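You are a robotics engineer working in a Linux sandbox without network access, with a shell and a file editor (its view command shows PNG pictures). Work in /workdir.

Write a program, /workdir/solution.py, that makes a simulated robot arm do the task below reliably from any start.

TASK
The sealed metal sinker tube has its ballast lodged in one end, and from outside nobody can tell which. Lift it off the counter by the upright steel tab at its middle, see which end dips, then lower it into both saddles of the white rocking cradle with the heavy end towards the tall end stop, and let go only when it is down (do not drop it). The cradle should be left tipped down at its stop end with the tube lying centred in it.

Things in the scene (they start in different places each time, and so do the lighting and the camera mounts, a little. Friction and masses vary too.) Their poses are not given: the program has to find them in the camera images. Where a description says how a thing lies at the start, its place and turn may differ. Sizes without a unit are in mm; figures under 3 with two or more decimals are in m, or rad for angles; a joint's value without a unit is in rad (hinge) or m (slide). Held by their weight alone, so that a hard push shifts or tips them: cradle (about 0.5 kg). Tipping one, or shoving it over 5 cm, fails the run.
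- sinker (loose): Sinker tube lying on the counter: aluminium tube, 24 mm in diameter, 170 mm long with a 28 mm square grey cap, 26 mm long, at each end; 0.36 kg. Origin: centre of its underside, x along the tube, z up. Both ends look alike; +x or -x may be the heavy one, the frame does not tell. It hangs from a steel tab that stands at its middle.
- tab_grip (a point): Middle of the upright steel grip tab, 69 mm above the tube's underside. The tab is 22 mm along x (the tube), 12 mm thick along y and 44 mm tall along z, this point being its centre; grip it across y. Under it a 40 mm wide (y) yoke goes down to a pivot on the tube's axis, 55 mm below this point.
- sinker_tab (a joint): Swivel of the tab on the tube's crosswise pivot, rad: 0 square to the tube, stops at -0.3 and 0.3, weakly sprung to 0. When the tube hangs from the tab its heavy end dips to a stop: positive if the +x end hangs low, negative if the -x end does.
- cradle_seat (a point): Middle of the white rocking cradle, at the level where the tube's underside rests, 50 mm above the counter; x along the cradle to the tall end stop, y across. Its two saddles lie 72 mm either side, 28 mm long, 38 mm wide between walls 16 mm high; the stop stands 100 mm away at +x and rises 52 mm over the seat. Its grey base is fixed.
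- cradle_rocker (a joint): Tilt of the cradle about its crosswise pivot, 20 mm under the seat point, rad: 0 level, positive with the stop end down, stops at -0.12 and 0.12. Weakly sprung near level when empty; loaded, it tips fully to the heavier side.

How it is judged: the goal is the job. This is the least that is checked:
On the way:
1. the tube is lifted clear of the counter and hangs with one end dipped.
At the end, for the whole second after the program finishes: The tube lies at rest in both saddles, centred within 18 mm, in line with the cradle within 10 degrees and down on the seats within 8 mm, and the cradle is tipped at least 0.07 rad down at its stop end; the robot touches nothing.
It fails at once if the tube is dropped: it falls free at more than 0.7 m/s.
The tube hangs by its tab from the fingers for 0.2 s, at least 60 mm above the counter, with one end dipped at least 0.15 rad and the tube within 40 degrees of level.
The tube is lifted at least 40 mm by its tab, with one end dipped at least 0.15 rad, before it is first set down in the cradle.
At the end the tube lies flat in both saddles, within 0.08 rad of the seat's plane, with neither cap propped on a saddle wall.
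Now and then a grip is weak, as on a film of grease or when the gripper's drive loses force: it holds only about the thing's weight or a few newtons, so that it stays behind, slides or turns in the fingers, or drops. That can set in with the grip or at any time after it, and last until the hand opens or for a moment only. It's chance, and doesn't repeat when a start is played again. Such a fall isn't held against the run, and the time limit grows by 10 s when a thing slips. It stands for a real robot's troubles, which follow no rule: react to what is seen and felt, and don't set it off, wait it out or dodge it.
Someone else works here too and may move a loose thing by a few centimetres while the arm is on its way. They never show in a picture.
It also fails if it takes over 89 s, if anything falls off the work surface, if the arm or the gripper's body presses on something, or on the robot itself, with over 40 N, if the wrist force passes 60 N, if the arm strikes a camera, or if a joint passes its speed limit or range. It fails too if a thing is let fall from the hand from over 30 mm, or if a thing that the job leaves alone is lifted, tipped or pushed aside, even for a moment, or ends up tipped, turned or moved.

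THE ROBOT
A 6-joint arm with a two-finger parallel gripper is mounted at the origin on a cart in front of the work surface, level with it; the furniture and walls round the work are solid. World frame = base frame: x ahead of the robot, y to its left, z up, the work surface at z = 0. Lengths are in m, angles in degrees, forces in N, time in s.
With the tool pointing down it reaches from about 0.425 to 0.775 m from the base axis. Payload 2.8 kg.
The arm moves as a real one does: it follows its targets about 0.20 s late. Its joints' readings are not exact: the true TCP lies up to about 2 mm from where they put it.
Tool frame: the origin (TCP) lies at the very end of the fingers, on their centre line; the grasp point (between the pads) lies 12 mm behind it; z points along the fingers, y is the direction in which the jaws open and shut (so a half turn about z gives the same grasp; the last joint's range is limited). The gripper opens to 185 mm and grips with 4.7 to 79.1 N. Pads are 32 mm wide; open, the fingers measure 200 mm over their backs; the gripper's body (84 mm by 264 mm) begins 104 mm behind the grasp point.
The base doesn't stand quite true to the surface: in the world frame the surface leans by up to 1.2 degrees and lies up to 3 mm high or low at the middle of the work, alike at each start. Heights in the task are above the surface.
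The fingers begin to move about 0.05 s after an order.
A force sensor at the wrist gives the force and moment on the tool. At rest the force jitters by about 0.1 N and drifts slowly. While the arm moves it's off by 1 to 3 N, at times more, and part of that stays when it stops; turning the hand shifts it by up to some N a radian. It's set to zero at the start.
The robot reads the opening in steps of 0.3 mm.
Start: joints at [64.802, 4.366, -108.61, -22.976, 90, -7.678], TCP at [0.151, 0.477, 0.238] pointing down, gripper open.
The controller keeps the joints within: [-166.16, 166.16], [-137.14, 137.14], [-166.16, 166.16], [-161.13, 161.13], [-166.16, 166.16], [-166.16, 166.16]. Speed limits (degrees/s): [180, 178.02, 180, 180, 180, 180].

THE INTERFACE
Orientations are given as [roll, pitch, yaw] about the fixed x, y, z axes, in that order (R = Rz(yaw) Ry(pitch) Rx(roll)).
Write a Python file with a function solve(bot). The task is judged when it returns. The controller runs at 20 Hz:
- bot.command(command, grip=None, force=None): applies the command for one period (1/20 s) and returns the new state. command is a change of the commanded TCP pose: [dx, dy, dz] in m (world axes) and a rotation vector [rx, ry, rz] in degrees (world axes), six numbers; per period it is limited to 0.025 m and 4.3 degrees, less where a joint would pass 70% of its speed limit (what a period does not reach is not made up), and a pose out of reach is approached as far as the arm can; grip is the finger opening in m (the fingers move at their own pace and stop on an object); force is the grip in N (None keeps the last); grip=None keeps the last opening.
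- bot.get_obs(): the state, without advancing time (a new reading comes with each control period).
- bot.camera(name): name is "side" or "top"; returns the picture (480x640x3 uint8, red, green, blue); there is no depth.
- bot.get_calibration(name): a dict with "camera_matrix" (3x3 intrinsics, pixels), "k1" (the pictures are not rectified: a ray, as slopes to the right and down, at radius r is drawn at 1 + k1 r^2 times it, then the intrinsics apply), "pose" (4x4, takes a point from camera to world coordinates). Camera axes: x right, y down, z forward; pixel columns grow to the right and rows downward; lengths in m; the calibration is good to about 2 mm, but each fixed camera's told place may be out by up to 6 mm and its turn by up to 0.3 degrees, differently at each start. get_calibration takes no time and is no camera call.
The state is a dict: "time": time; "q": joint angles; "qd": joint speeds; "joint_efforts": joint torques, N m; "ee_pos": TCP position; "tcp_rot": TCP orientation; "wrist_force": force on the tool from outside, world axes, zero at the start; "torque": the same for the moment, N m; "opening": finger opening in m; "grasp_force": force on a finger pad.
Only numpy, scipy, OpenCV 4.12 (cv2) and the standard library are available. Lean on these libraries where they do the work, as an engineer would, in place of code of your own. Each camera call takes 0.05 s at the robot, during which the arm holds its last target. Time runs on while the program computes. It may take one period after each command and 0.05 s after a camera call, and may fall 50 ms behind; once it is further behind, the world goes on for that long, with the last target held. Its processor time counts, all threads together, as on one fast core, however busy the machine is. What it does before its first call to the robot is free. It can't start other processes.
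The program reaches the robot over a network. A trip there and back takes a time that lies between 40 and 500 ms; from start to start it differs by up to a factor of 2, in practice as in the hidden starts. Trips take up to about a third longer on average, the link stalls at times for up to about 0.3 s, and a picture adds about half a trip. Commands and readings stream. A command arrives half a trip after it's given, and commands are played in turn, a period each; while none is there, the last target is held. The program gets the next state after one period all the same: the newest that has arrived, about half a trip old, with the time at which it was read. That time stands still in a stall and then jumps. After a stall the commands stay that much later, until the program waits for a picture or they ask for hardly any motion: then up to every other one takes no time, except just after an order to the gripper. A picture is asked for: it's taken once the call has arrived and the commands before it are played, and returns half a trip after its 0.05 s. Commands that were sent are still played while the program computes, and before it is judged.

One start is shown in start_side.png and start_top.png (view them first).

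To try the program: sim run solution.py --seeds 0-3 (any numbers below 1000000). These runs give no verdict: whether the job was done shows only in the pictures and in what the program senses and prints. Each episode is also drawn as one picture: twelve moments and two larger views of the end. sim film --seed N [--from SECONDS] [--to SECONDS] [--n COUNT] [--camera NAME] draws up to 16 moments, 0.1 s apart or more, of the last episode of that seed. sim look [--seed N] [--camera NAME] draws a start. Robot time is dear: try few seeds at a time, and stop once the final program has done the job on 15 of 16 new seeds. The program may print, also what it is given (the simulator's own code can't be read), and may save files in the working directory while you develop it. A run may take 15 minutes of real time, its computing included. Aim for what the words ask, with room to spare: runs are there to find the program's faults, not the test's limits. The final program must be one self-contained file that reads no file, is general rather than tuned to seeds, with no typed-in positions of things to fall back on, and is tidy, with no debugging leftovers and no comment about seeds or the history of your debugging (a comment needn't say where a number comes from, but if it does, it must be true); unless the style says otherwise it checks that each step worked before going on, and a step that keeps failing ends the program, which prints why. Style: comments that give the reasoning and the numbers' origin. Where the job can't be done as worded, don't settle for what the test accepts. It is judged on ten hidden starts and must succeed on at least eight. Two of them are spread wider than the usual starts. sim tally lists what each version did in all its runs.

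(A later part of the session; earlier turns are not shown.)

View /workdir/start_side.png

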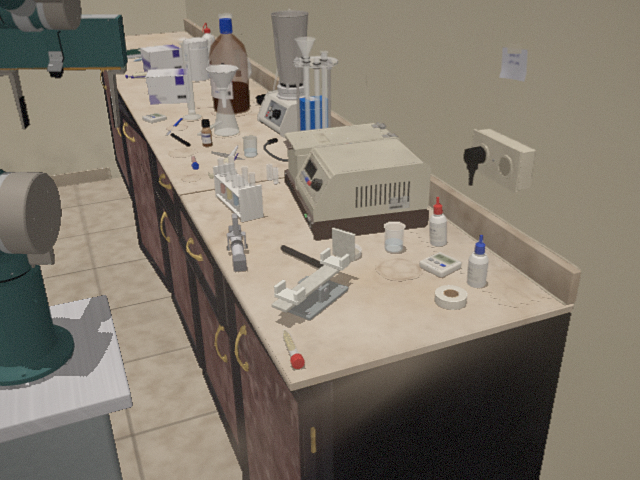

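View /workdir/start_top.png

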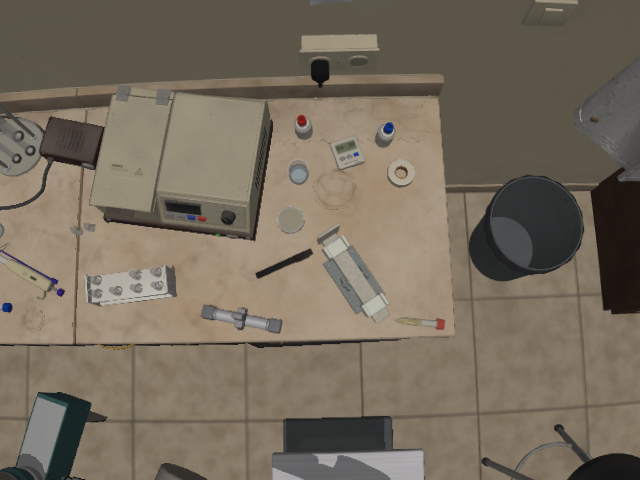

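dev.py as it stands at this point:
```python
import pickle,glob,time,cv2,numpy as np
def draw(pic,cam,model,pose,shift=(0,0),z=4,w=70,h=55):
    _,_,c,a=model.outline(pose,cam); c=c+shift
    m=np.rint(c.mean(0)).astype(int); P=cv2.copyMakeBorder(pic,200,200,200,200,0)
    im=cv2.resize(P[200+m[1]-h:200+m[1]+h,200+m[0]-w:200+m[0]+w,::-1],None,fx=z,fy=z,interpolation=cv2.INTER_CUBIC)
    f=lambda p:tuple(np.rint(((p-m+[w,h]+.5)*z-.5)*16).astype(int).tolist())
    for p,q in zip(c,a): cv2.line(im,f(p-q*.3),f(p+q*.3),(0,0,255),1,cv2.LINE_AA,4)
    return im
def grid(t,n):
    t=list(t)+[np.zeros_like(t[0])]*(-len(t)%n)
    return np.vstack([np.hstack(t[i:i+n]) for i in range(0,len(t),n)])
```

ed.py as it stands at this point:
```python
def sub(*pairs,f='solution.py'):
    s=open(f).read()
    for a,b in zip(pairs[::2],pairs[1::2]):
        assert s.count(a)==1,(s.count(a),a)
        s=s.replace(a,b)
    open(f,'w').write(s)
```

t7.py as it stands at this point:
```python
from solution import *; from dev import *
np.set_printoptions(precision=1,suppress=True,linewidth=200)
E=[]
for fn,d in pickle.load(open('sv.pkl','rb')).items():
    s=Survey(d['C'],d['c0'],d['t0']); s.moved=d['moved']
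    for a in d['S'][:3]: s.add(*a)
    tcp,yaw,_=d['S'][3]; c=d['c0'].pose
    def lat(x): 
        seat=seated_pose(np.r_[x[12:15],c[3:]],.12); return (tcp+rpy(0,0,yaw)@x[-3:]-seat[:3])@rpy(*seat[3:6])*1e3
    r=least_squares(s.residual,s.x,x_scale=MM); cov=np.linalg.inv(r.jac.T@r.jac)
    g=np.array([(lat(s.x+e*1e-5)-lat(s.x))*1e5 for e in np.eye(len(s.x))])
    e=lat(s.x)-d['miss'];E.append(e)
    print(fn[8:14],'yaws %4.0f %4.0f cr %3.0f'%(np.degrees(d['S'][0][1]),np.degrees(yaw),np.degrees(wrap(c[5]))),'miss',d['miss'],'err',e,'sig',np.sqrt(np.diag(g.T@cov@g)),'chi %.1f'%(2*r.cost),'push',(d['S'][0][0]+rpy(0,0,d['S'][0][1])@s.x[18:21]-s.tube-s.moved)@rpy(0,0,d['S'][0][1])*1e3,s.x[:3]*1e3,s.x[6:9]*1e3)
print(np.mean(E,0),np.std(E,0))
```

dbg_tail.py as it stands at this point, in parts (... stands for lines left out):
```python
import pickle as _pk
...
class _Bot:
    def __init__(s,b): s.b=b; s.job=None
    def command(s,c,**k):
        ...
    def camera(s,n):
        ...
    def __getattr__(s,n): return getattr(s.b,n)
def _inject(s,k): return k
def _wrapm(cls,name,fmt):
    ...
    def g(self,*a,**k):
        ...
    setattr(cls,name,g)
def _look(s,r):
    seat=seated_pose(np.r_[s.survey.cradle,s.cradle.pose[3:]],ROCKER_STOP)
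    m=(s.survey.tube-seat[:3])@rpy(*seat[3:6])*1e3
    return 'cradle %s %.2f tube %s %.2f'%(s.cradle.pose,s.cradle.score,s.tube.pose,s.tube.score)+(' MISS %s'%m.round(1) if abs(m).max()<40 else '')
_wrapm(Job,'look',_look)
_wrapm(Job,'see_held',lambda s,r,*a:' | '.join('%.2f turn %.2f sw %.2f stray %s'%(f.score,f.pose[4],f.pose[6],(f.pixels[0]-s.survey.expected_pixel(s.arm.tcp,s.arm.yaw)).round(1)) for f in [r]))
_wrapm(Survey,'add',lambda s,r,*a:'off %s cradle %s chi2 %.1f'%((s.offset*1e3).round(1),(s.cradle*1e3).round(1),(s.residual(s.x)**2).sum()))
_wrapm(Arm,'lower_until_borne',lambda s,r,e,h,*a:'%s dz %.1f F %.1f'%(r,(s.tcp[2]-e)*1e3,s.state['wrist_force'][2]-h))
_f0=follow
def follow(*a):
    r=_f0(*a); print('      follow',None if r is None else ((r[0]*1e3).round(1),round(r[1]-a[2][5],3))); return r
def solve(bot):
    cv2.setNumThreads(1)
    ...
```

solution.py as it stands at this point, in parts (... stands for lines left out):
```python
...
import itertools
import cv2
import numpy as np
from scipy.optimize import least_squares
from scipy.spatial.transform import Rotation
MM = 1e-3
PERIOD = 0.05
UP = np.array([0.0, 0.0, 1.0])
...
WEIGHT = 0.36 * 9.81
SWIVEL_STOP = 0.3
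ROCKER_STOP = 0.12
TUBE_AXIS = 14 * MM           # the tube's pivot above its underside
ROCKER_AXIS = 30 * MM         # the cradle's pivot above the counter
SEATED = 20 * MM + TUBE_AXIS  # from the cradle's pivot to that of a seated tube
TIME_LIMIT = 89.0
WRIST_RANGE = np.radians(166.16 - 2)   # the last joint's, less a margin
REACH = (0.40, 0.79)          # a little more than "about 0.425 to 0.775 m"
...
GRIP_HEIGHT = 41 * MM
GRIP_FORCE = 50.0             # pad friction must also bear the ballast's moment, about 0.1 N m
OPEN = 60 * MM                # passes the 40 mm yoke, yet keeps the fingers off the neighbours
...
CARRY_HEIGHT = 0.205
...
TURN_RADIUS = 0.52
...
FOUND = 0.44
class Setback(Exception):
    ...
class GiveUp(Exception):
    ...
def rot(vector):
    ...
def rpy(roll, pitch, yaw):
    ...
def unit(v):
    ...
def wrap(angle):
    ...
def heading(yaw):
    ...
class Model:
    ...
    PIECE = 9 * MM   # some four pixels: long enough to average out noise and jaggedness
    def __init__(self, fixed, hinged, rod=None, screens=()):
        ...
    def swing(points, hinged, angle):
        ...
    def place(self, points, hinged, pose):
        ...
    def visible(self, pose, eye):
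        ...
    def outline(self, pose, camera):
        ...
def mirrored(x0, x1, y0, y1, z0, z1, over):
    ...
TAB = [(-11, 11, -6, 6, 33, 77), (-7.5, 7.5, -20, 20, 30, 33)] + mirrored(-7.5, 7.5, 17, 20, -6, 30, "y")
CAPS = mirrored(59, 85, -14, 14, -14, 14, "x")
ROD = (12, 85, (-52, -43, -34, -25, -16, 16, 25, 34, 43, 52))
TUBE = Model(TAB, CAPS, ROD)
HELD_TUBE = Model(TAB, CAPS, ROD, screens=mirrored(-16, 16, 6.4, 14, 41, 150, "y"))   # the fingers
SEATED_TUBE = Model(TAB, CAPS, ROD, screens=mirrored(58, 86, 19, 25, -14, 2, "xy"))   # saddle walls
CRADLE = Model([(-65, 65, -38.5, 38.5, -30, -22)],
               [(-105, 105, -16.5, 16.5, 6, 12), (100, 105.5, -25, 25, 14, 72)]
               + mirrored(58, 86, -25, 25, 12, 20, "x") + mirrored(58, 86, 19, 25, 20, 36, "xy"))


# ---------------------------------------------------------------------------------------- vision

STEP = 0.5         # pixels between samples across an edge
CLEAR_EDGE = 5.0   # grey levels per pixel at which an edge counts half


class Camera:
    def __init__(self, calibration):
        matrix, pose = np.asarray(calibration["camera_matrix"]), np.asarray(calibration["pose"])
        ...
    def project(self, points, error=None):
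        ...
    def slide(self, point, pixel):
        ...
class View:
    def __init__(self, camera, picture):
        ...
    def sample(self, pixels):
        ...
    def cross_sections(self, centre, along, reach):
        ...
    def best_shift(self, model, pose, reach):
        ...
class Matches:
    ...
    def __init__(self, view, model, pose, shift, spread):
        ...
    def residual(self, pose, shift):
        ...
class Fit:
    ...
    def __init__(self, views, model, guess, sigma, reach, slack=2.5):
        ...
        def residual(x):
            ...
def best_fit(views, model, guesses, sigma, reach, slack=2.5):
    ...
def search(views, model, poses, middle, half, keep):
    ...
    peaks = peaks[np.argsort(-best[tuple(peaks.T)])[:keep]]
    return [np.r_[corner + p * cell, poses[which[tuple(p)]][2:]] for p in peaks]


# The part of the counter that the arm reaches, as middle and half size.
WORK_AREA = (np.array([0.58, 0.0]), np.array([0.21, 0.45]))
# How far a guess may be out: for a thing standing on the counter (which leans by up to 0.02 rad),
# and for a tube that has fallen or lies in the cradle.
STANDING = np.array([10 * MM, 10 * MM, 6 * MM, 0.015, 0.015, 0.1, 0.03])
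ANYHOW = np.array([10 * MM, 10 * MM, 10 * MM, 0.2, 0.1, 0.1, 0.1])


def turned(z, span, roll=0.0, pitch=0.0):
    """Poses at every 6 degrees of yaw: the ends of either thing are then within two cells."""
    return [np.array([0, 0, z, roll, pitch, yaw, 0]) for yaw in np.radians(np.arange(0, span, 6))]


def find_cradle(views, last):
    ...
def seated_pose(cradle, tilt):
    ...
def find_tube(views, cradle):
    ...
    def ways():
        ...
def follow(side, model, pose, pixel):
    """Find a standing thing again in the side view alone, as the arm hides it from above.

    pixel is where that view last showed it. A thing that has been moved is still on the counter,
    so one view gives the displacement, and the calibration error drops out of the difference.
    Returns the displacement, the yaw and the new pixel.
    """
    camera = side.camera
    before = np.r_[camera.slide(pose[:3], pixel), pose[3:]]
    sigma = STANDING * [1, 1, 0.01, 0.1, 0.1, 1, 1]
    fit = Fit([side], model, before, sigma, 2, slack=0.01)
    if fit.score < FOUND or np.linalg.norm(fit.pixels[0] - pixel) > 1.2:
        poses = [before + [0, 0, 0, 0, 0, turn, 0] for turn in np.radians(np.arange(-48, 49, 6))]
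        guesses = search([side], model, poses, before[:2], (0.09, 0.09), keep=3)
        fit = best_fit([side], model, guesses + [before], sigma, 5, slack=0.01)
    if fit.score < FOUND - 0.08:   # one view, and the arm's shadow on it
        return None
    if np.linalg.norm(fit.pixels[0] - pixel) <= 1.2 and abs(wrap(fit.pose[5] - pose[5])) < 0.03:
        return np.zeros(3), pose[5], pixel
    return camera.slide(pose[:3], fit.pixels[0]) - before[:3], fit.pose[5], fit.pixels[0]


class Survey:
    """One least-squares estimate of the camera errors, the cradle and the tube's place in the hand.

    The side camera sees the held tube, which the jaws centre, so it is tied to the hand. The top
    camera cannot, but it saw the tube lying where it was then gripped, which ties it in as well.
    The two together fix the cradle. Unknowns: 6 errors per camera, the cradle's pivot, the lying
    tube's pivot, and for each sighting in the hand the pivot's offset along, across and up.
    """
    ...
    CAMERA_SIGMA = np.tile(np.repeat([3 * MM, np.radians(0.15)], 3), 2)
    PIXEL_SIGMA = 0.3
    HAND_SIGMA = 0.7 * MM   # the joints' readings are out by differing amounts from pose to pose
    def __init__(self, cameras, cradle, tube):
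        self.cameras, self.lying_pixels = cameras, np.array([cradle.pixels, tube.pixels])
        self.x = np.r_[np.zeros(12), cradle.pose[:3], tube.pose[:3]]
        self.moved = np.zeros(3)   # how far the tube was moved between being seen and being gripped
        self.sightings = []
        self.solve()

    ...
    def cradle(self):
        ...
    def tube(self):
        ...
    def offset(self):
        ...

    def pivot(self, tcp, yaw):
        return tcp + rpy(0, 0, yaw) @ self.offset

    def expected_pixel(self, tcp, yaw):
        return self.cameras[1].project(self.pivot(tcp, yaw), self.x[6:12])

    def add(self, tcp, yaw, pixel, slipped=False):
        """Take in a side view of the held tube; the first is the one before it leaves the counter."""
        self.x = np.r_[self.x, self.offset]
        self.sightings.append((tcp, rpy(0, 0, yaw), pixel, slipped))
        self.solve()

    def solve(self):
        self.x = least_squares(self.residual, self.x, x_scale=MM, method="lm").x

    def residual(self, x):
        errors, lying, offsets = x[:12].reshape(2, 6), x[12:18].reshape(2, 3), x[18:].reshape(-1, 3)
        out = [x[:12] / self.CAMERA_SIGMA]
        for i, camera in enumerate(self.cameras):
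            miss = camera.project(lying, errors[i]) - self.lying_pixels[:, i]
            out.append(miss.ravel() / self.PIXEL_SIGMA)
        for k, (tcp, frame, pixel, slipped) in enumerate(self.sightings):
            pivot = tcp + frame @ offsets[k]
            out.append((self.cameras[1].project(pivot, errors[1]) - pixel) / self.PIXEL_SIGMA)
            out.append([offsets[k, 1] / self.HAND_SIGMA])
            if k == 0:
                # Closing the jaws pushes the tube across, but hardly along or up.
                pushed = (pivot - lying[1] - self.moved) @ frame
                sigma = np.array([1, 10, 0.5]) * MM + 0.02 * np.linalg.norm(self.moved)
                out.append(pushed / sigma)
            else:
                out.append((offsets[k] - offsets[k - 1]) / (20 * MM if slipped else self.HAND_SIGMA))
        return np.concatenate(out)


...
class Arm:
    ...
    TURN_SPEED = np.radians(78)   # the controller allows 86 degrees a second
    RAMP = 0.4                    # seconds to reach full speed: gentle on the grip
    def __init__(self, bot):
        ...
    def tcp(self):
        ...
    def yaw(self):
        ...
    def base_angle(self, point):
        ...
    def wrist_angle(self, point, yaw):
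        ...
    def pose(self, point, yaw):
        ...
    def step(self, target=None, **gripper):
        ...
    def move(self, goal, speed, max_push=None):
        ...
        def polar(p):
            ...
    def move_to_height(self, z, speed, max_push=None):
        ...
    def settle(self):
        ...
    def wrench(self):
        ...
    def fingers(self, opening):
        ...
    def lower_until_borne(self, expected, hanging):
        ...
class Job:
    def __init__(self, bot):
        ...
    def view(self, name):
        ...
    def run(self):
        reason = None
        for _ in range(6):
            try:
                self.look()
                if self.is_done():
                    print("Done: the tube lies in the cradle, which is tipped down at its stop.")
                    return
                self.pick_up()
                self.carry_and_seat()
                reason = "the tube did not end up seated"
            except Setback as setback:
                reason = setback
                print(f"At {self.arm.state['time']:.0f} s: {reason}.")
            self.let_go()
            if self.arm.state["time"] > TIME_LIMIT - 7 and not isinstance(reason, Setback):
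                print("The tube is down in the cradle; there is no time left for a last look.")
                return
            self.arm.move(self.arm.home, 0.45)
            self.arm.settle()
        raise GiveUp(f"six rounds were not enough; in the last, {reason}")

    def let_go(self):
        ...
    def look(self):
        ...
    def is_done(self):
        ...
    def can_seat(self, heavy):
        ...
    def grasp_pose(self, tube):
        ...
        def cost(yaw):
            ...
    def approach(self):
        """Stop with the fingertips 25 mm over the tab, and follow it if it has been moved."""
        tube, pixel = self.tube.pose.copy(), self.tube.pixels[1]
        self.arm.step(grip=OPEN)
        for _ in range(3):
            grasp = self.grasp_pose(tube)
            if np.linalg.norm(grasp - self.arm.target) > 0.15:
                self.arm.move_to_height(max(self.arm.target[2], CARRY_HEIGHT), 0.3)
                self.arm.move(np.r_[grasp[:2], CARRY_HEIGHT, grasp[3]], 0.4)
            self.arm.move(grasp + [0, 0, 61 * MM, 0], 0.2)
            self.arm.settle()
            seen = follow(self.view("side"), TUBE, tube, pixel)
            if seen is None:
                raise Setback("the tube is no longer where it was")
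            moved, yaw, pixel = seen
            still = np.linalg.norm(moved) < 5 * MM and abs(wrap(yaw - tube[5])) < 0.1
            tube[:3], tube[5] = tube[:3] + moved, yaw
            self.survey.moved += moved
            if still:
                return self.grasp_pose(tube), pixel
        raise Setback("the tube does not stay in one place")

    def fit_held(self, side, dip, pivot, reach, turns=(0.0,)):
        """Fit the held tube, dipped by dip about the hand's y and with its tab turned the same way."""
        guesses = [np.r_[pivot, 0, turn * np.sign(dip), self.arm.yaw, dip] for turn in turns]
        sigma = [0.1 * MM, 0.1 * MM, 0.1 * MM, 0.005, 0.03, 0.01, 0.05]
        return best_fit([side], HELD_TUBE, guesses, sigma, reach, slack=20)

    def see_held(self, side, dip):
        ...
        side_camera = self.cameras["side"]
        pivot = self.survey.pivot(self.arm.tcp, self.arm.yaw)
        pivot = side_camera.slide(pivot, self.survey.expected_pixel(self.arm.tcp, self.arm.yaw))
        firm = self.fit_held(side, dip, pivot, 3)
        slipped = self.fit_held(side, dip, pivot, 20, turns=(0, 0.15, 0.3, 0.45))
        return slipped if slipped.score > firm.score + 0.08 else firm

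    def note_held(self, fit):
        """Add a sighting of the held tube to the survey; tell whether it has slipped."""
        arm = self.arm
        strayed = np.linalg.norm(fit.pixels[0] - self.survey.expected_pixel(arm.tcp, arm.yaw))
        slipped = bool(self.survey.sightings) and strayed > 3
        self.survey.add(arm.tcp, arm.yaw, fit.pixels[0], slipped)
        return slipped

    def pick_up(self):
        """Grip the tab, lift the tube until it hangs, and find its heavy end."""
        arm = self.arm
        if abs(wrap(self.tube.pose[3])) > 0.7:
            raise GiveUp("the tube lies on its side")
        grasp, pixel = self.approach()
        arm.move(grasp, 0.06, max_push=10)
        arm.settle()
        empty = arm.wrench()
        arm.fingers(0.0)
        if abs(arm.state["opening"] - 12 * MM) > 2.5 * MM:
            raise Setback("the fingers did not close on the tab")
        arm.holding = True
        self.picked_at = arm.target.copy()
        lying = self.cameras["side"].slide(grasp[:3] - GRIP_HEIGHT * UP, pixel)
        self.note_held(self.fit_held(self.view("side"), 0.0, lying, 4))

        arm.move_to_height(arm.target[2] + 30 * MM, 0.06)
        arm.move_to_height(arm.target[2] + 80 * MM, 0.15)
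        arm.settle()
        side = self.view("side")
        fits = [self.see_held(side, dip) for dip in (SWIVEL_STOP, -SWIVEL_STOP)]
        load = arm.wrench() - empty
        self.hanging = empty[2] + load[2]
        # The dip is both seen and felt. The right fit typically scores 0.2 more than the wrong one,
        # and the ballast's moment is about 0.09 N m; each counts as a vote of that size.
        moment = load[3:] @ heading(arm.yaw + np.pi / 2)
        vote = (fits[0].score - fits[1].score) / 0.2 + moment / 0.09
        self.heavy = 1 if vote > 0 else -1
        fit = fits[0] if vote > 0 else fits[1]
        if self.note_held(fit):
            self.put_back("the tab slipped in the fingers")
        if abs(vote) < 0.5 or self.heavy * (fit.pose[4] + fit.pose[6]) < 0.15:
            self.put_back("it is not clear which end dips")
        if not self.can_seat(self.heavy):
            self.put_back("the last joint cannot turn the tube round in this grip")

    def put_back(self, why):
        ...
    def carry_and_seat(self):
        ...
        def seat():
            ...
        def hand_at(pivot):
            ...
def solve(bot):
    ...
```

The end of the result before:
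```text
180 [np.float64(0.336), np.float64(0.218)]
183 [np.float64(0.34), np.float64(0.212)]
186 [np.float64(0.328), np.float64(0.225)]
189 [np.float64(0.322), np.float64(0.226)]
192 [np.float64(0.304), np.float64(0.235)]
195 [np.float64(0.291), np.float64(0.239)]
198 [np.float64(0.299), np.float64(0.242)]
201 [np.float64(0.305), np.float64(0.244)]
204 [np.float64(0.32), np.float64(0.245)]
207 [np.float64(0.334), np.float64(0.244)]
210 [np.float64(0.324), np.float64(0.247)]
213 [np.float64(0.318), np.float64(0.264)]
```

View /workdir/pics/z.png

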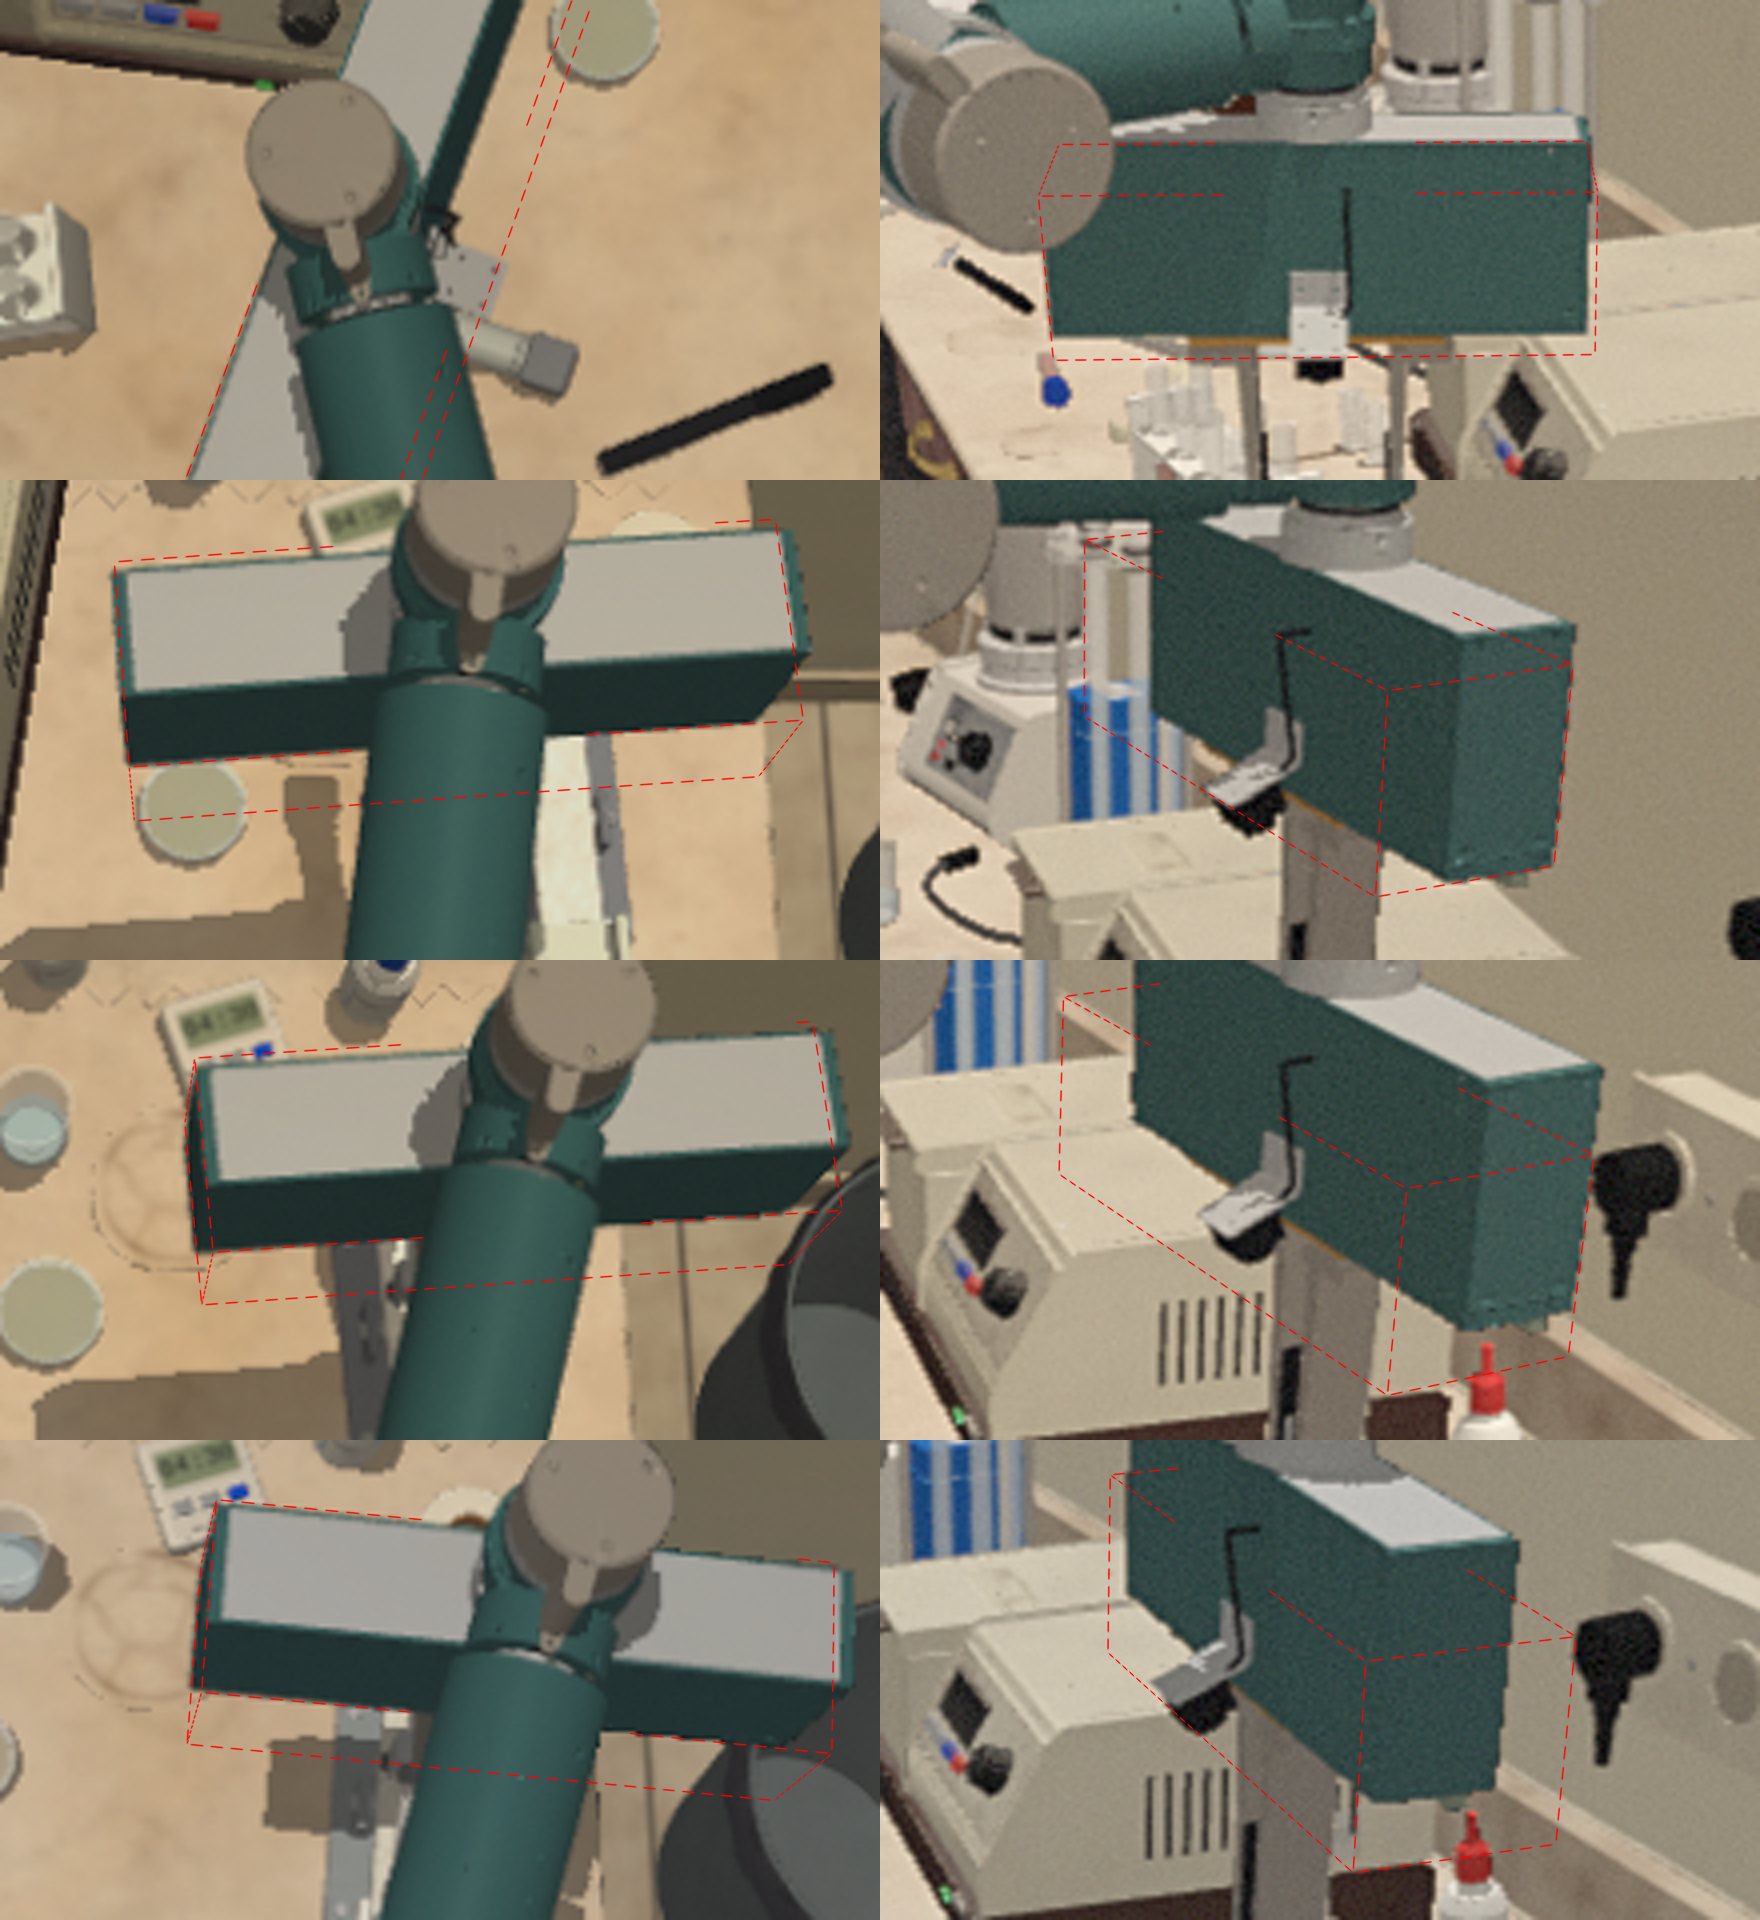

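```bash
cd /workdir; cat > t8.py <<'E'
from solution import *; from dev import *
np.set_printoptions(precision=2,suppress=True,linewidth=200)
S=[]
for fn in sorted(glob.glob('data/exp*.pkl')):
    cal,log,pics,t,c=pickle.load(open(fn,'rb'))
    for n,p,o in pics:
        if n in('lifted','beside','above','low'): S+=[(View(Camera(cal[c]),p[c]),o,p[c],c) for c in cal]
def mk(h,x,y,b,py): return Model([(-x,x,-y,y,b-215,h-215),(-x+.5,x-.5,-py,py,h-215,h-214.5)],[],screens=[(-45,45,-45,45,h-215,100)])
def fit(m,s):
    v,o=s[:2]; g=np.r_[o['ee_pos']+[0,0,.215],0,0,np.radians(o['tcp_rot'][2]),0]
    f=Fit([v],m,g,[1e-4]*3+[.002,.002,.005,.01],7,20); return f,f.pixels[0]-v.camera.project(g[:3])
P=dict(h=215,x=25,y=131,b=118,py=126)
for it in range(3):
    for n in P:
        vals=[P[n]+d*(2,1,.5)[it] for d in(-2,-1,0,1,2)]; s=[np.mean([fit(mk(**{**P,n:v}),s)[0].score for s in S]) for v in vals]
        P[n]=vals[int(np.argmax(s))]; print(n,P[n],np.round(s,3)*100)
out=[]
for i,s in enumerate(S):
    f,sh=fit(mk(**P),s); print(s[3],round(f.score,2),sh)
    if i in(2,3,6,7,14,15): out.append(draw(s[2],s[0].camera,mk(**P),f.pose,sh,z=4,w=110,h=60))
cv2.imwrite('pics/z.png',grid(out,2))
E
OMP_NUM_THREADS=1 python3 t8.py
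```

View /workdir/pics/z.png

```text
h 215 [44.9 52.1 60.  56.7 54.3]
x 25 [47.4 51.2 60.  46.6 44.5]
y 131 [55.  56.  60.  57.8 54.8]
b 118 [54.7 57.2 60.  53.4 48.7]
py 130 [57.7 59.2 60.  57.8 60.2]
h 216 [51.3 56.9 60.2 60.8 58.7]
x 24 [55.4 64.6 60.8 57.5 48.5]
y 131 [62.1 63.6 64.6 62.9 62.7]
b 118 [60.6 62.8 64.6 63.5 60. ]
py 131 [62.1 62.9 64.6 65.3 62.7]
h 216.0 [63.9 65.  65.3 64.5 62.6]
x 24.0 [54.1 61.1 65.3 64.6 61.5]
y 131.0 [63.6 64.3 65.3 64.3 63. ]
b 118.0 [63.2 64.5 65.3 65.2 64.3]
py 130.5 [64.6 65.4 65.3 63.6 62.7]
top 0.68 [-3.97 -0.61]
side 0.57 [ 2.26 -5.35]
top 0.75 [-1.75  0.25]
side 0.66 [ 2.02 -6.61]
top 0.67 [-1.3   0.07]
side 0.62 [ 2.38 -6.91]
top 0.68 [-1.13  0.14]
side 0.6 [ 2.32 -6.66]
top 0.7 [-0.51 -5.95]
side 0.58 [-0.69 -5.84]
top 0.7 [-1.07 -4.87]
side 0.68 [-0.75 -6.31]
top 0.63 [-0.51 -4.96]
side 0.66 [-0.67 -6.53]
top 0.65 [-0.22 -4.74]
side 0.63 [-0.84 -6.36]
```

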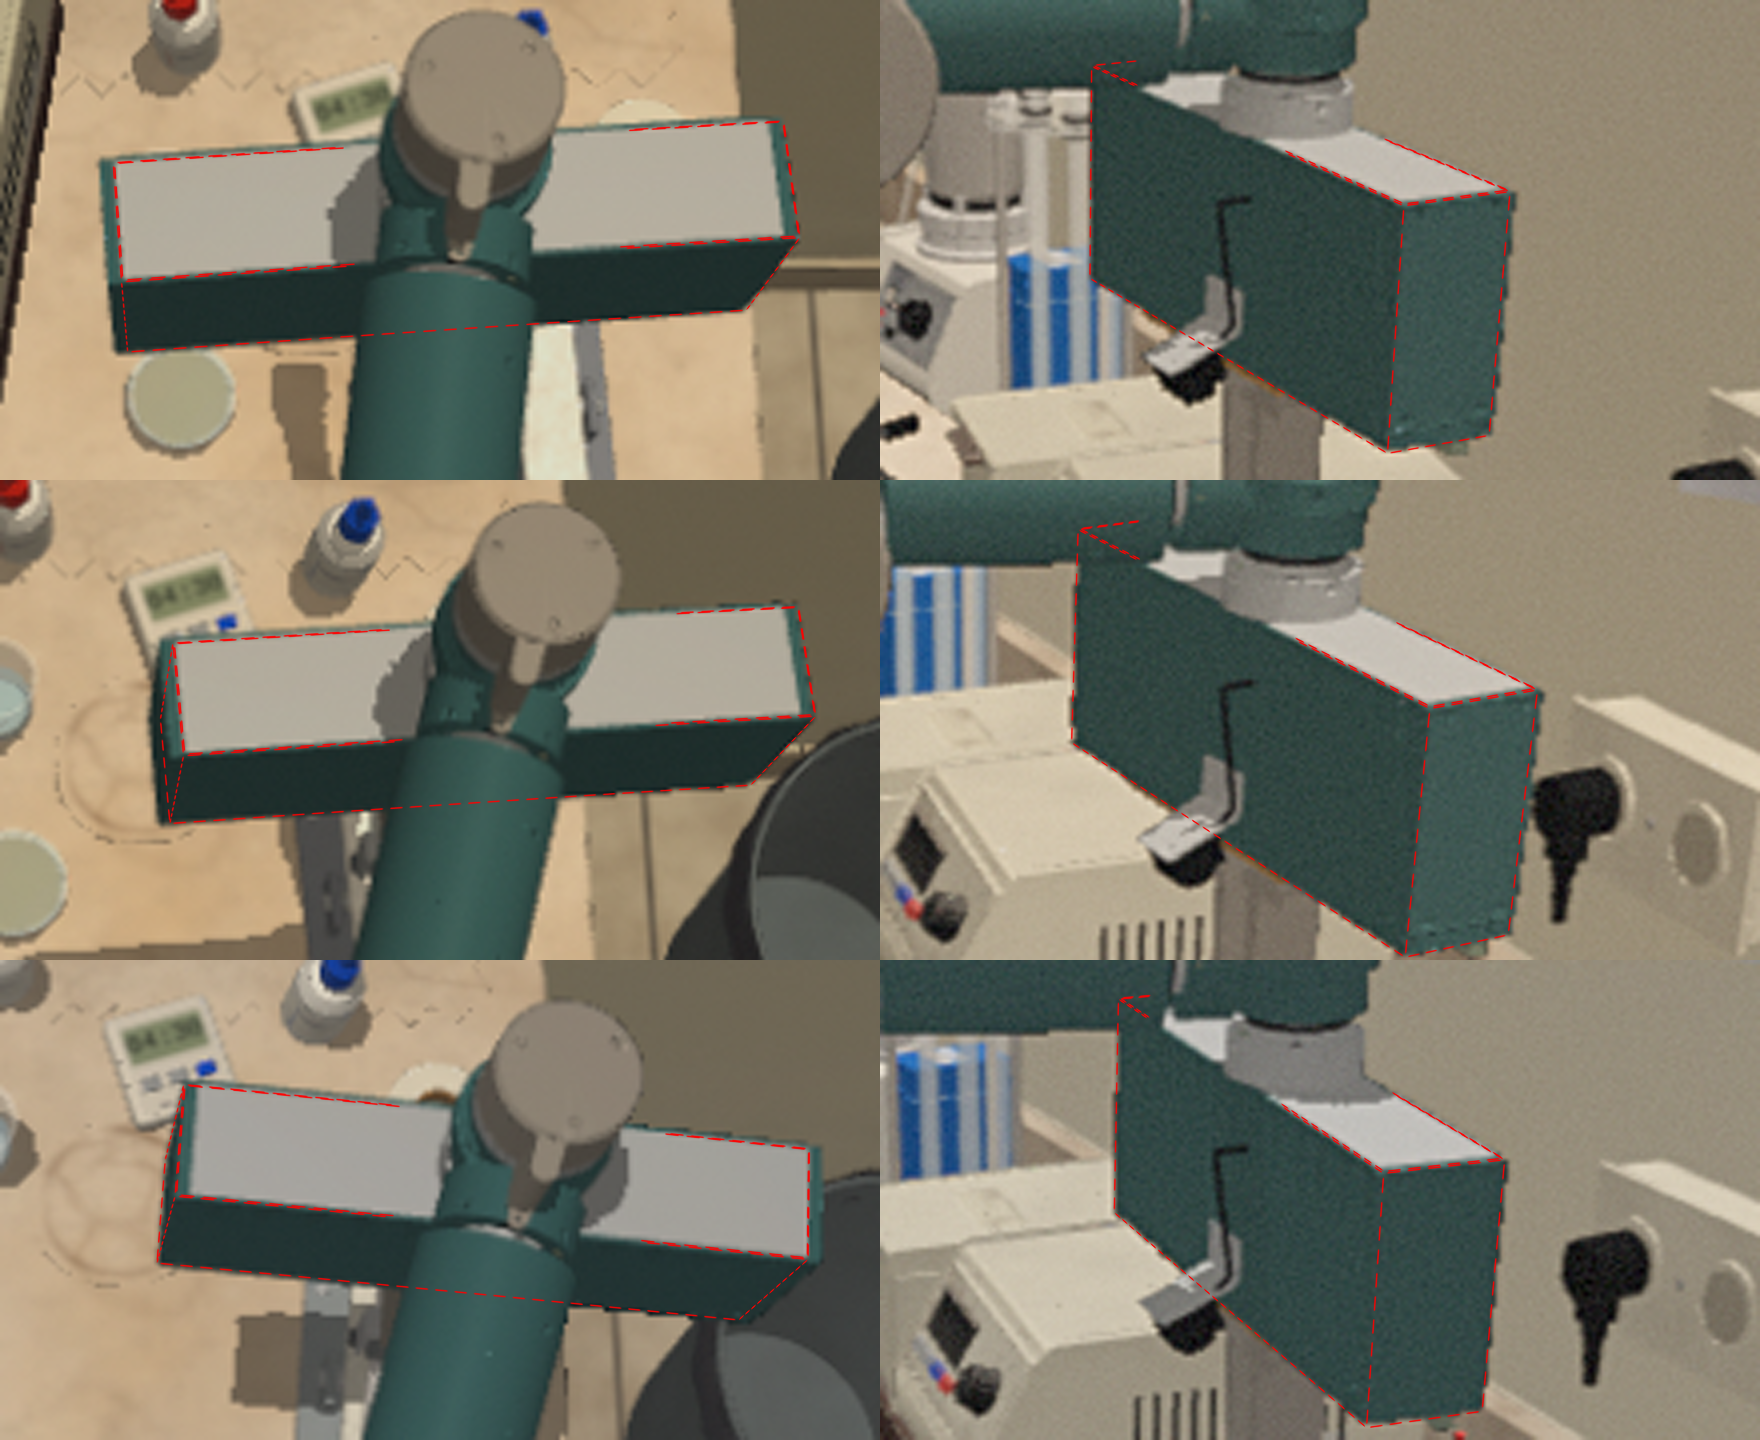

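```bash
cd /workdir; python3 - <<'E'
from ed import sub
sub("def mk(h,x,y,b,py): return Model([(-x,x,-y,y,b-215,h-215),(-x+.5,x-.5,-py,py,h-215,h-214.5)],[],screens=[(-45,45,-45,45,h-215,100)])",
"def mk(x,y,b,px,py): return Model([(-x,x,-y,y,-b,-.5),(-px,px,-py,py,-.5,0)],[],screens=[(-45,45,-45,45,0,100)])",
"[0,0,.215]","[0,0,.225]","h=215,x=25,y=131,b=118,py=126","x=25,y=132,b=98,px=23,py=128","(2,1,.5)","(1,.5,.5)",
"cv2.imwrite","""
for fn,d in pickle.load(open('sv.pkl','rb')).items():
    L=pickle.load(open(fn,'rb'));r=[]
    for i in d['held']:
        n,p,o=L['pics'][i]; f,sh=fit(mk(**P),(View(d['C'][1],p),o)); r.append(np.r_[f.score,sh])
    print(np.ravel(r))
cv2.imwrite""",f='t8.py')
E
OMP_NUM_THREADS=1 python3 t8.py
```

View /workdir/pics/z.png

```text
x 24 [58.9 64.9 60.7 54.9 47. ]
y 133 [61.8 62.2 64.9 65.  62.2]
b 97 [63.1 65.7 65.  62.1 59.9]
px 23 [55.6 59.3 65.7 65.  58. ]
py 127 [65.8 67.2 65.7 63.9 63.3]
x 24.0 [60.7 65.9 67.2 65.7 63.2]
y 132.5 [67.3 67.9 67.2 65.5 63.5]
b 97.0 [65.5 66.9 67.9 67.9 67.1]
px 23.5 [61.3 64.4 67.9 69.6 68. ]
py 127.0 [68.2 69.3 69.6 69.  67.9]
x 24.0 [63.3 65.9 69.6 68.3 65.6]
y 132.5 [67.2 69.  69.6 68.8 67.2]
b 97.0 [67.2 68.7 69.6 69.5 68.7]
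px 23.5 [64.4 67.9 69.6 68.  62.5]
py 127.0 [68.2 69.3 69.6 69.  67.9]
top 0.69 [-4.02  2.22]
side 0.62 [ 2.18 -0.62]
top 0.83 [-4.07  2.17]
side 0.66 [ 2.01 -0.99]
top 0.77 [-4.06  2.06]
side 0.65 [ 2.22 -1.01]
top 0.76 [-3.83  1.93]
side 0.63 [ 2.24 -0.98]
top 0.7 [-0.51 -3.19]
side 0.61 [-0.91 -1.16]
top 0.77 [ 0.01 -2.98]
side 0.69 [-0.74 -0.7 ]
top 0.68 [ 0.04 -2.98]
side 0.68 [-0.92 -0.68]
top 0.69 [ 0.35 -2.9 ]
side 0.68 [-1.02 -0.71]
[ 0.68 -3.3  -2.04  0.67 -3.34 -1.84  0.73 -3.5  -2.12  0.71 -4.36 -2.24]
[ 0.57  1.49 -0.22  0.59  1.61 -0.56  0.67  2.5  -1.6   0.61  1.76 -0.95]
[ 0.57 -2.54 -4.16  0.62 -2.69 -4.44  0.61 -1.62 -5.41  0.7  -2.44 -4.61]
[ 0.65 -1.39 -4.91  0.69 -1.69 -5.2   0.71 -0.78 -5.9   0.61 -1.06 -5.61]
[ 0.53  0.79 -4.37  0.61  0.62 -4.53  0.61  0.3  -5.11  0.58  0.22 -5.18]
[ 0.6  -0.85 -4.85  0.67 -0.94 -4.82  0.66 -1.35 -5.58  0.67 -1.33 -5.86]
[ 0.59  1.78 -0.55  0.62  2.19 -0.61  0.68  2.28 -0.97  0.65  1.42 -0.95]
[ 0.55 -1.42 -0.95  0.6  -0.59 -0.94  0.67 -0.97 -0.64  0.65 -1.75 -0.79]
[ 0.55  0.77  0.12  0.5   0.96  0.27  0.63  0.49 -1.07  0.55  0.45 -1.18]
[ 0.68 -2.6  -2.42  0.58  4.57 -3.91  0.6  -3.34 -3.06  0.58 -3.39 -3.07]
[ 0.63 -0.96 -1.51  0.69 -0.57 -1.76  0.66 -0.09 -1.33  0.64 -1.07 -1.15]
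```

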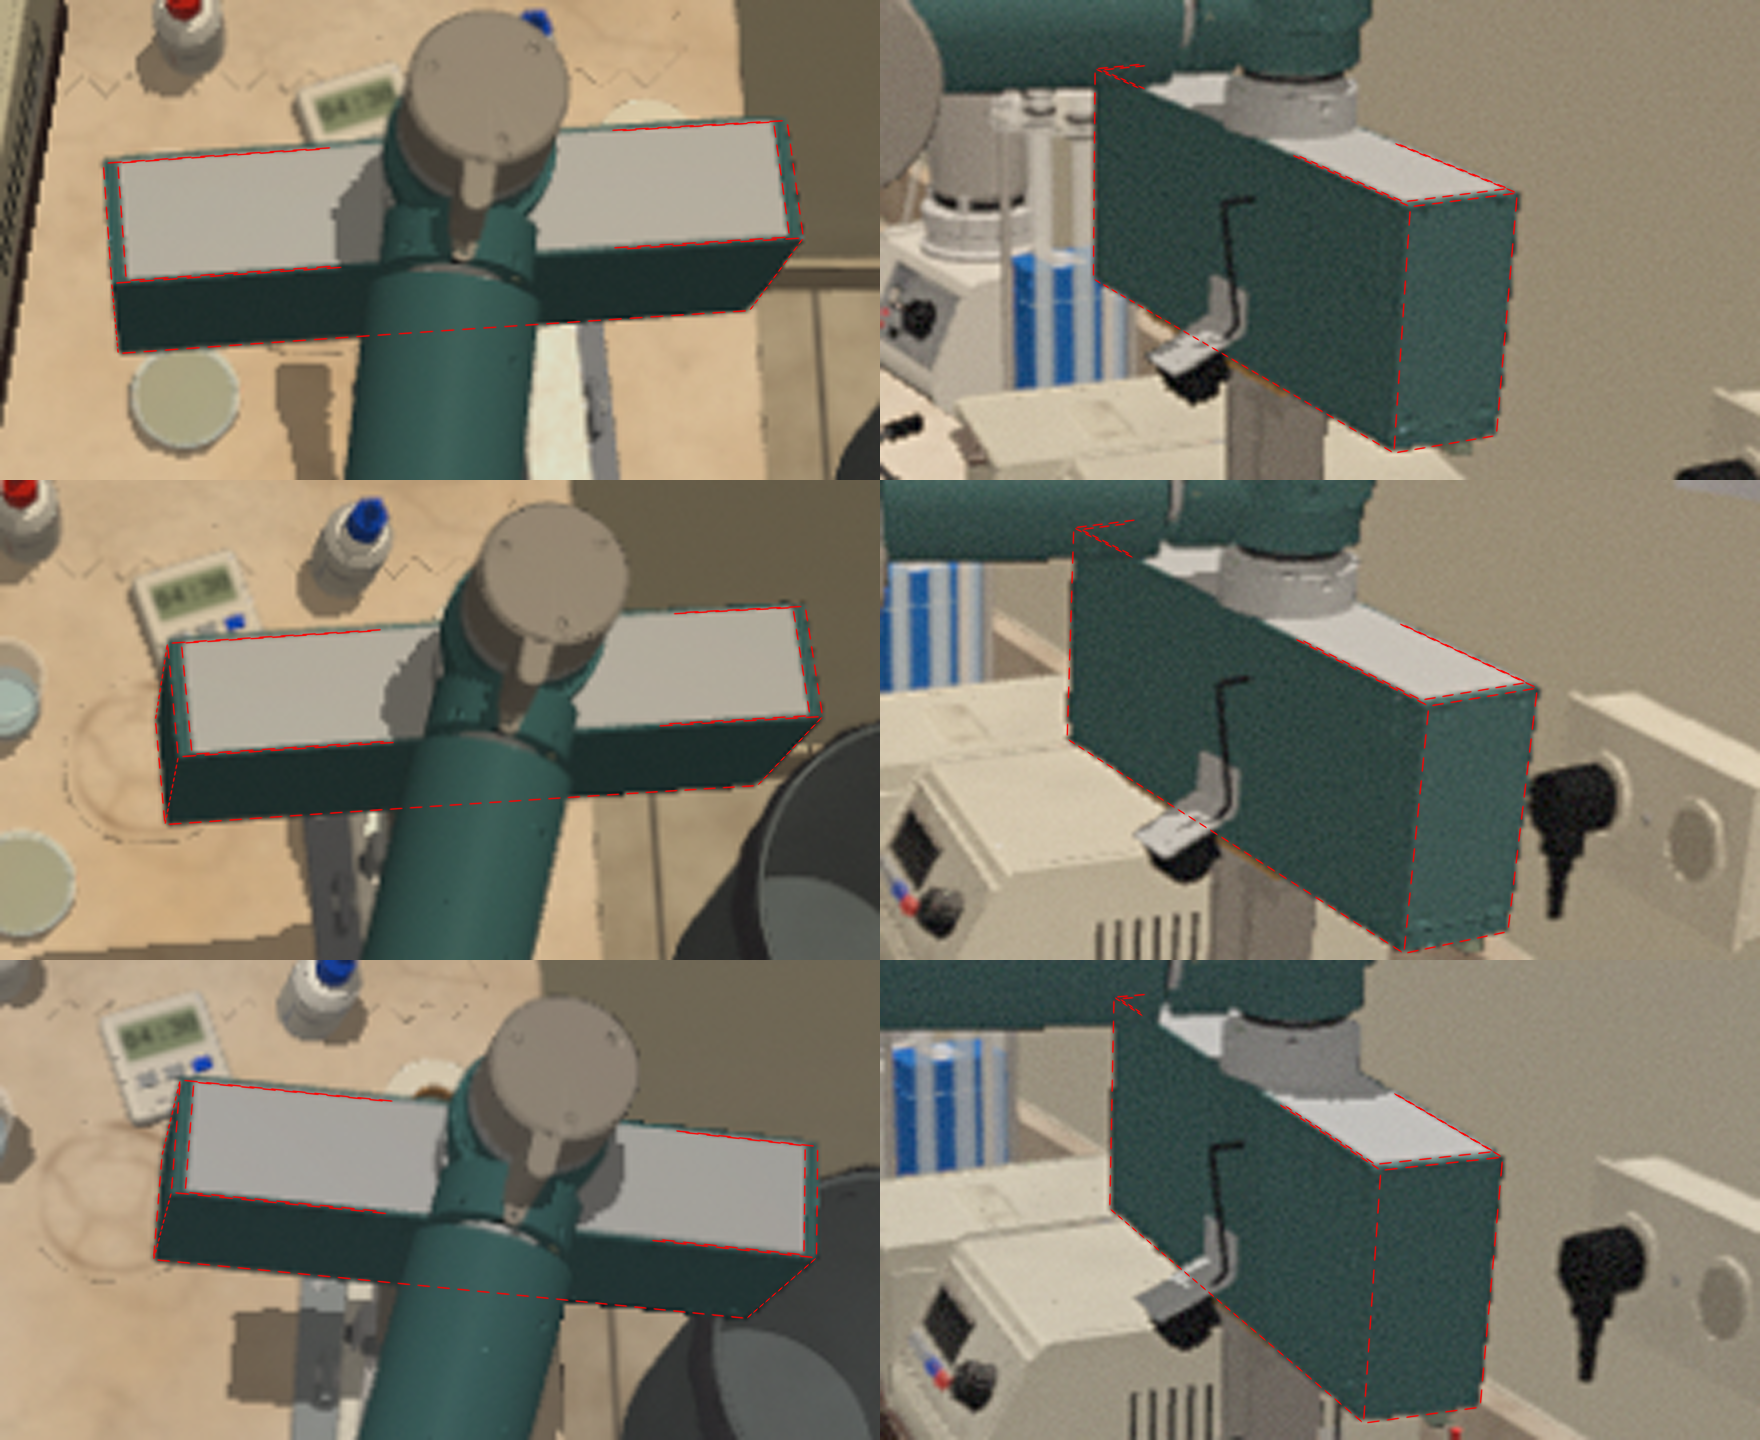

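```bash
cd /workdir; python3 - <<'E'
from ed import sub
sub('''

# ---------------------------------------------------------------------------------------- vision''','''# The gripper's body with its light top plate, fitted to pictures in the same way; the wrist hides the
# middle. Its origin is the centre of the plate, PLATE_HEIGHT over the fingertips.
HAND = Model([(-24, 24, -132.5, 132.5, -97, -0.5), (-23.5, 23.5, -127, 127, -0.5, 0)], [],
             screens=[(-45, 45, -45, 45, 0, 100)])
PLATE_HEIGHT = 229 * MM


# ---------------------------------------------------------------------------------------- vision''',
'''camera cannot, but it saw the tube lying where it was then gripped, which ties it in as well.
    The two together fix the cradle. Unknowns: 6 errors per camera, the cradle's pivot, the lying
    tube's pivot, and for each sighting in the hand the pivot's offset along, across and up.
''','''camera cannot, but it saw the tube lying where it was then gripped, and it sees the gripper's
    body over the cradle. The two cameras together then fix the cradle. Unknowns: 6 errors per
    camera, the cradle's pivot, the lying tube's pivot, and for each sighting in the hand the
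    pivot's offset along, across and up.
''',
'''        self.sightings = []
        self.solve()''','''        self.sightings, self.plates = [], []
        self.solve()''')
s=open('solution.py').read()
a=s.index('    def add(self'); b=s.index('    def residual(self, x):')
s=s[:a]+'''    def add_held(self, tcp, yaw, pixel):
        """Take in a side view of the held tube, and tell whether it has slipped since the last.

        The first is the one before the tube leaves the counter.
        """
        before, sighting = self.misfit, (tcp, rpy(0, 0, yaw), pixel)
        self.x = np.r_[self.x, self.offset]
        self.sightings.append((*sighting, False))
        self.solve()
        slipped = len(self.sightings) > 1 and self.misfit - before > 5 ** 2   # five sigma: some 5 mm
        if slipped:
            self.sightings[-1] = (*sighting, True)
            self.solve()
        return slipped

    def add_hand(self, top, tcp, yaw):
        """Take in a top view of the gripper's body, if that is found where it should about be."""
        plate = tcp + PLATE_HEIGHT * UP
        guess = top.camera.slide(plate, top.camera.project(plate, self.x[:6]))
        fit = Fit([top], HAND, np.r_[guess, 0, 0, yaw, 0], RIGID, 5, slack=20)
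        if fit.score > FOUND + 0.1:   # true fits of this plain shape score about 0.7
            self.plates.append((plate, fit.pixels[0]))
            self.solve()

    def solve(self):
        result = least_squares(self.residual, self.x, x_scale=MM, method="lm")
        self.x, self.misfit = result.x, 2 * result.cost

'''+s[b:]
a=s.index('    def note_held'); b=s.index('    def pick_up')
s=s[:a]+'''    def note_held(self, fit):
        return self.survey.add_held(self.arm.tcp, self.arm.yaw, fit.pixels[0])

'''+s[b:]
open('solution.py','w').write(s)
sub('''        for k, (tcp, frame, pixel, slipped) in''','''        for plate, pixel in self.plates:
            out.append((self.cameras[0].project(plate, errors[0]) - pixel) / (1.5 * self.PIXEL_SIGMA))
        for k, (tcp, frame, pixel, slipped) in''',
'''and for a tube that has fallen or lies in the cradle.''','''for a tube that has fallen, and for what moves with the hand (there the view's shift does the rest).''',
'''0.2, 0.1, 0.1, 0.1])
''','''0.2, 0.1, 0.1, 0.1])
RIGID = np.array([0.1 * MM, 0.1 * MM, 0.1 * MM, 0.005, 0.005, 0.01, 0.05])
''',
'''        sigma = [0.1 * MM, 0.1 * MM, 0.1 * MM, 0.005, 0.03, 0.01, 0.05]
''','''        sigma = RIGID + [0, 0, 0, 0, 0.025, 0, 0]   # the tab may lean between the pads
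''',
'''            arm.settle()
            side = self.view("side")
''','''            arm.settle()
            survey.add_hand(self.view("top"), arm.tcp, arm.yaw)
            side = self.view("side")
''')
sub("_wrapm(Survey,'add',lambda s,r,*a:'off %s cradle %s chi2 %.1f'%(","for _n in('add_held','add_hand'): _wrapm(Survey,_n,lambda s,r,*a:'%s %d off %s cradle %s chi2 %.1f'%(r,len(s.plates),",f='dbg_tail.py')
E
mkdir -p data/old; mv data/run*.pkl data/old; cat solution.py dbg_tail.py > dbg.py; sim run dbg.py --seeds 12-23 > r1.txt 2>&1;  grep -E "^seed.*(ran|stop)|upsets|MISS|At |Stop|not down|add_hand|Trace|Error" r1.txt | sed 's/look cradle.*\] \(0...\) tube.*\] \(0... MISS\)/\1 \2/'
```

```text
seed 12: ran (32.21 s, 1.04 s of it while the program computed)
     17.4 add_hand None 1 off [ -0.4   0.  -40.4] cradle [ 664.2 -130.    32.9] chi2 6.4
     29.9 0.54 0.51 MISS [-0.9 -0.8 -0.2]
seed 13: ran (40.78 s, 1.71 s of it while the program computed)
  peaks (forces smoothed over 0.04 s; joint_speed as a share of its limit): {'wrist_N': 10.37, 'joint_speed': 0.43}; upsets: ['sinker was moved 32 mm at 4.2 s']
     24.1 add_hand None 1 off [ -2.5  -0.  -40.2] cradle [ 577.8 -100.6   32.5] chi2 1.6
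     38.0 0.55 0.49 MISS [ 0.9 -1.6  0.1]
seed 14: ran (36.18 s, 1.73 s of it while the program computed)
     20.0 add_hand None 1 off [ -3.2   0.2 -45.1] cradle [649.9 -37.6  27.8] chi2 8.4
     33.3 0.57 0.50 MISS [ 1.9 -2.7  0.8]
seed 15: ran (61.61 s, 2.08 s of it while the program computed)
    At 21 s: the last joint cannot turn the tube round in this grip; it has been set down for a new grip.
     45.4 add_hand None 1 off [ -3.5   0.  -42.2] cradle [ 540.2 -109.6   29.4] chi2 2.0
     58.9 0.61 0.57 MISS [ 2.2 -0.5 -0.5]
seed 16: ran (38.63 s, 1.73 s of it while the program computed)
  peaks (forces smoothed over 0.04 s; joint_speed as a share of its limit): {'wrist_N': 7.02, 'joint_speed': 0.42}; upsets: ['sinker was moved 20 mm at 4.5 s']
     22.1 add_hand None 1 off [  3.2   0.  -42.4] cradle [615.9 -81.4  31.5] chi2 1.3
     35.8 0.62 0.60 MISS [ 1.5 -0.4 -0.6]
seed 17: ran (37.93 s, 1.46 s of it while the program computed)
     20.4 add_hand None 1 off [  2.4  -0.  -39.7] cradle [587.8 -25.5  28.6] chi2 9.7
     35.0 0.56 0.50 MISS [ 1.2 -2.1  0.6]
seed 18: stopped at 7.61 s: the force at the wrist passed 60 N (7.61 s, 0.99 s of it while the program computed)
  peaks (forces smoothed over 0.04 s; joint_speed as a share of its limit): {'wrist_N': 64.24, 'joint_speed': 0.21}; upsets: ['sinker was moved 35 mm at 4.5 s']
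seed 19: ran (64.43 s, 2.39 s of it while the program computed)
    At 21 s: the last joint cannot turn the tube round in this grip; it has been set down for a new grip.
     47.8 add_hand None 1 off [  1.4  -0.  -38. ] cradle [ 477.5 -164.    30.8] chi2 5.3
     61.6 0.60 0.53 MISS [ 2.1 -2.1  0.4]
seed 20: ran (44.51 s, 3.39 s of it while the program computed)
  peaks (forces smoothed over 0.04 s; joint_speed as a share of its limit): {'wrist_N': 10.82, 'joint_speed': 0.43}; upsets: ['sinker was moved 26 mm at 4.9 s']
     25.0 add_hand None 1 off [  3.7   0.3 -42.8] cradle [ 544.1 -163.5   30.9] chi2 6.8
     40.5 0.45 0.46 MISS [-1.3 -3.1 -2. ]
seed 21: ran (65.87 s, 1.87 s of it while the program computed)
    At 22 s: the last joint cannot turn the tube round in this grip; it has been set down for a new grip.
     48.3 add_hand None 1 off [ -4.8  -0.1 -38.9] cradle [ 622.7 -163.3   28.9] chi2 6.0
     62.6 0.59 0.55 MISS [ 2.2 -0.3  0.5]
seed 22: ran (35.51 s, 1.48 s of it while the program computed)
     19.8 add_hand None 1 off [  2.6   0.  -42.1] cradle [621.3 -81.2  32.5] chi2 1.5
     32.9 0.60 0.56 MISS [1.1 0.8 0.3]
seed 23: ran (38.18 s, 1.94 s of it while the program computed)
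  peaks (forces smoothed over 0.04 s; joint_speed as a share of its limit): {'wrist_N': 8.59, 'joint_speed': 0.43}; upsets: ['sinker was moved 27 mm at 3.4 s']
     22.0 add_hand None 1 off [  2.2   0.2 -43.6] cradle [638.5 -75.8  29.3] chi2 3.7
     35.2 0.53 0.45 MISS [ 0.5 -0.4  0.8]
```

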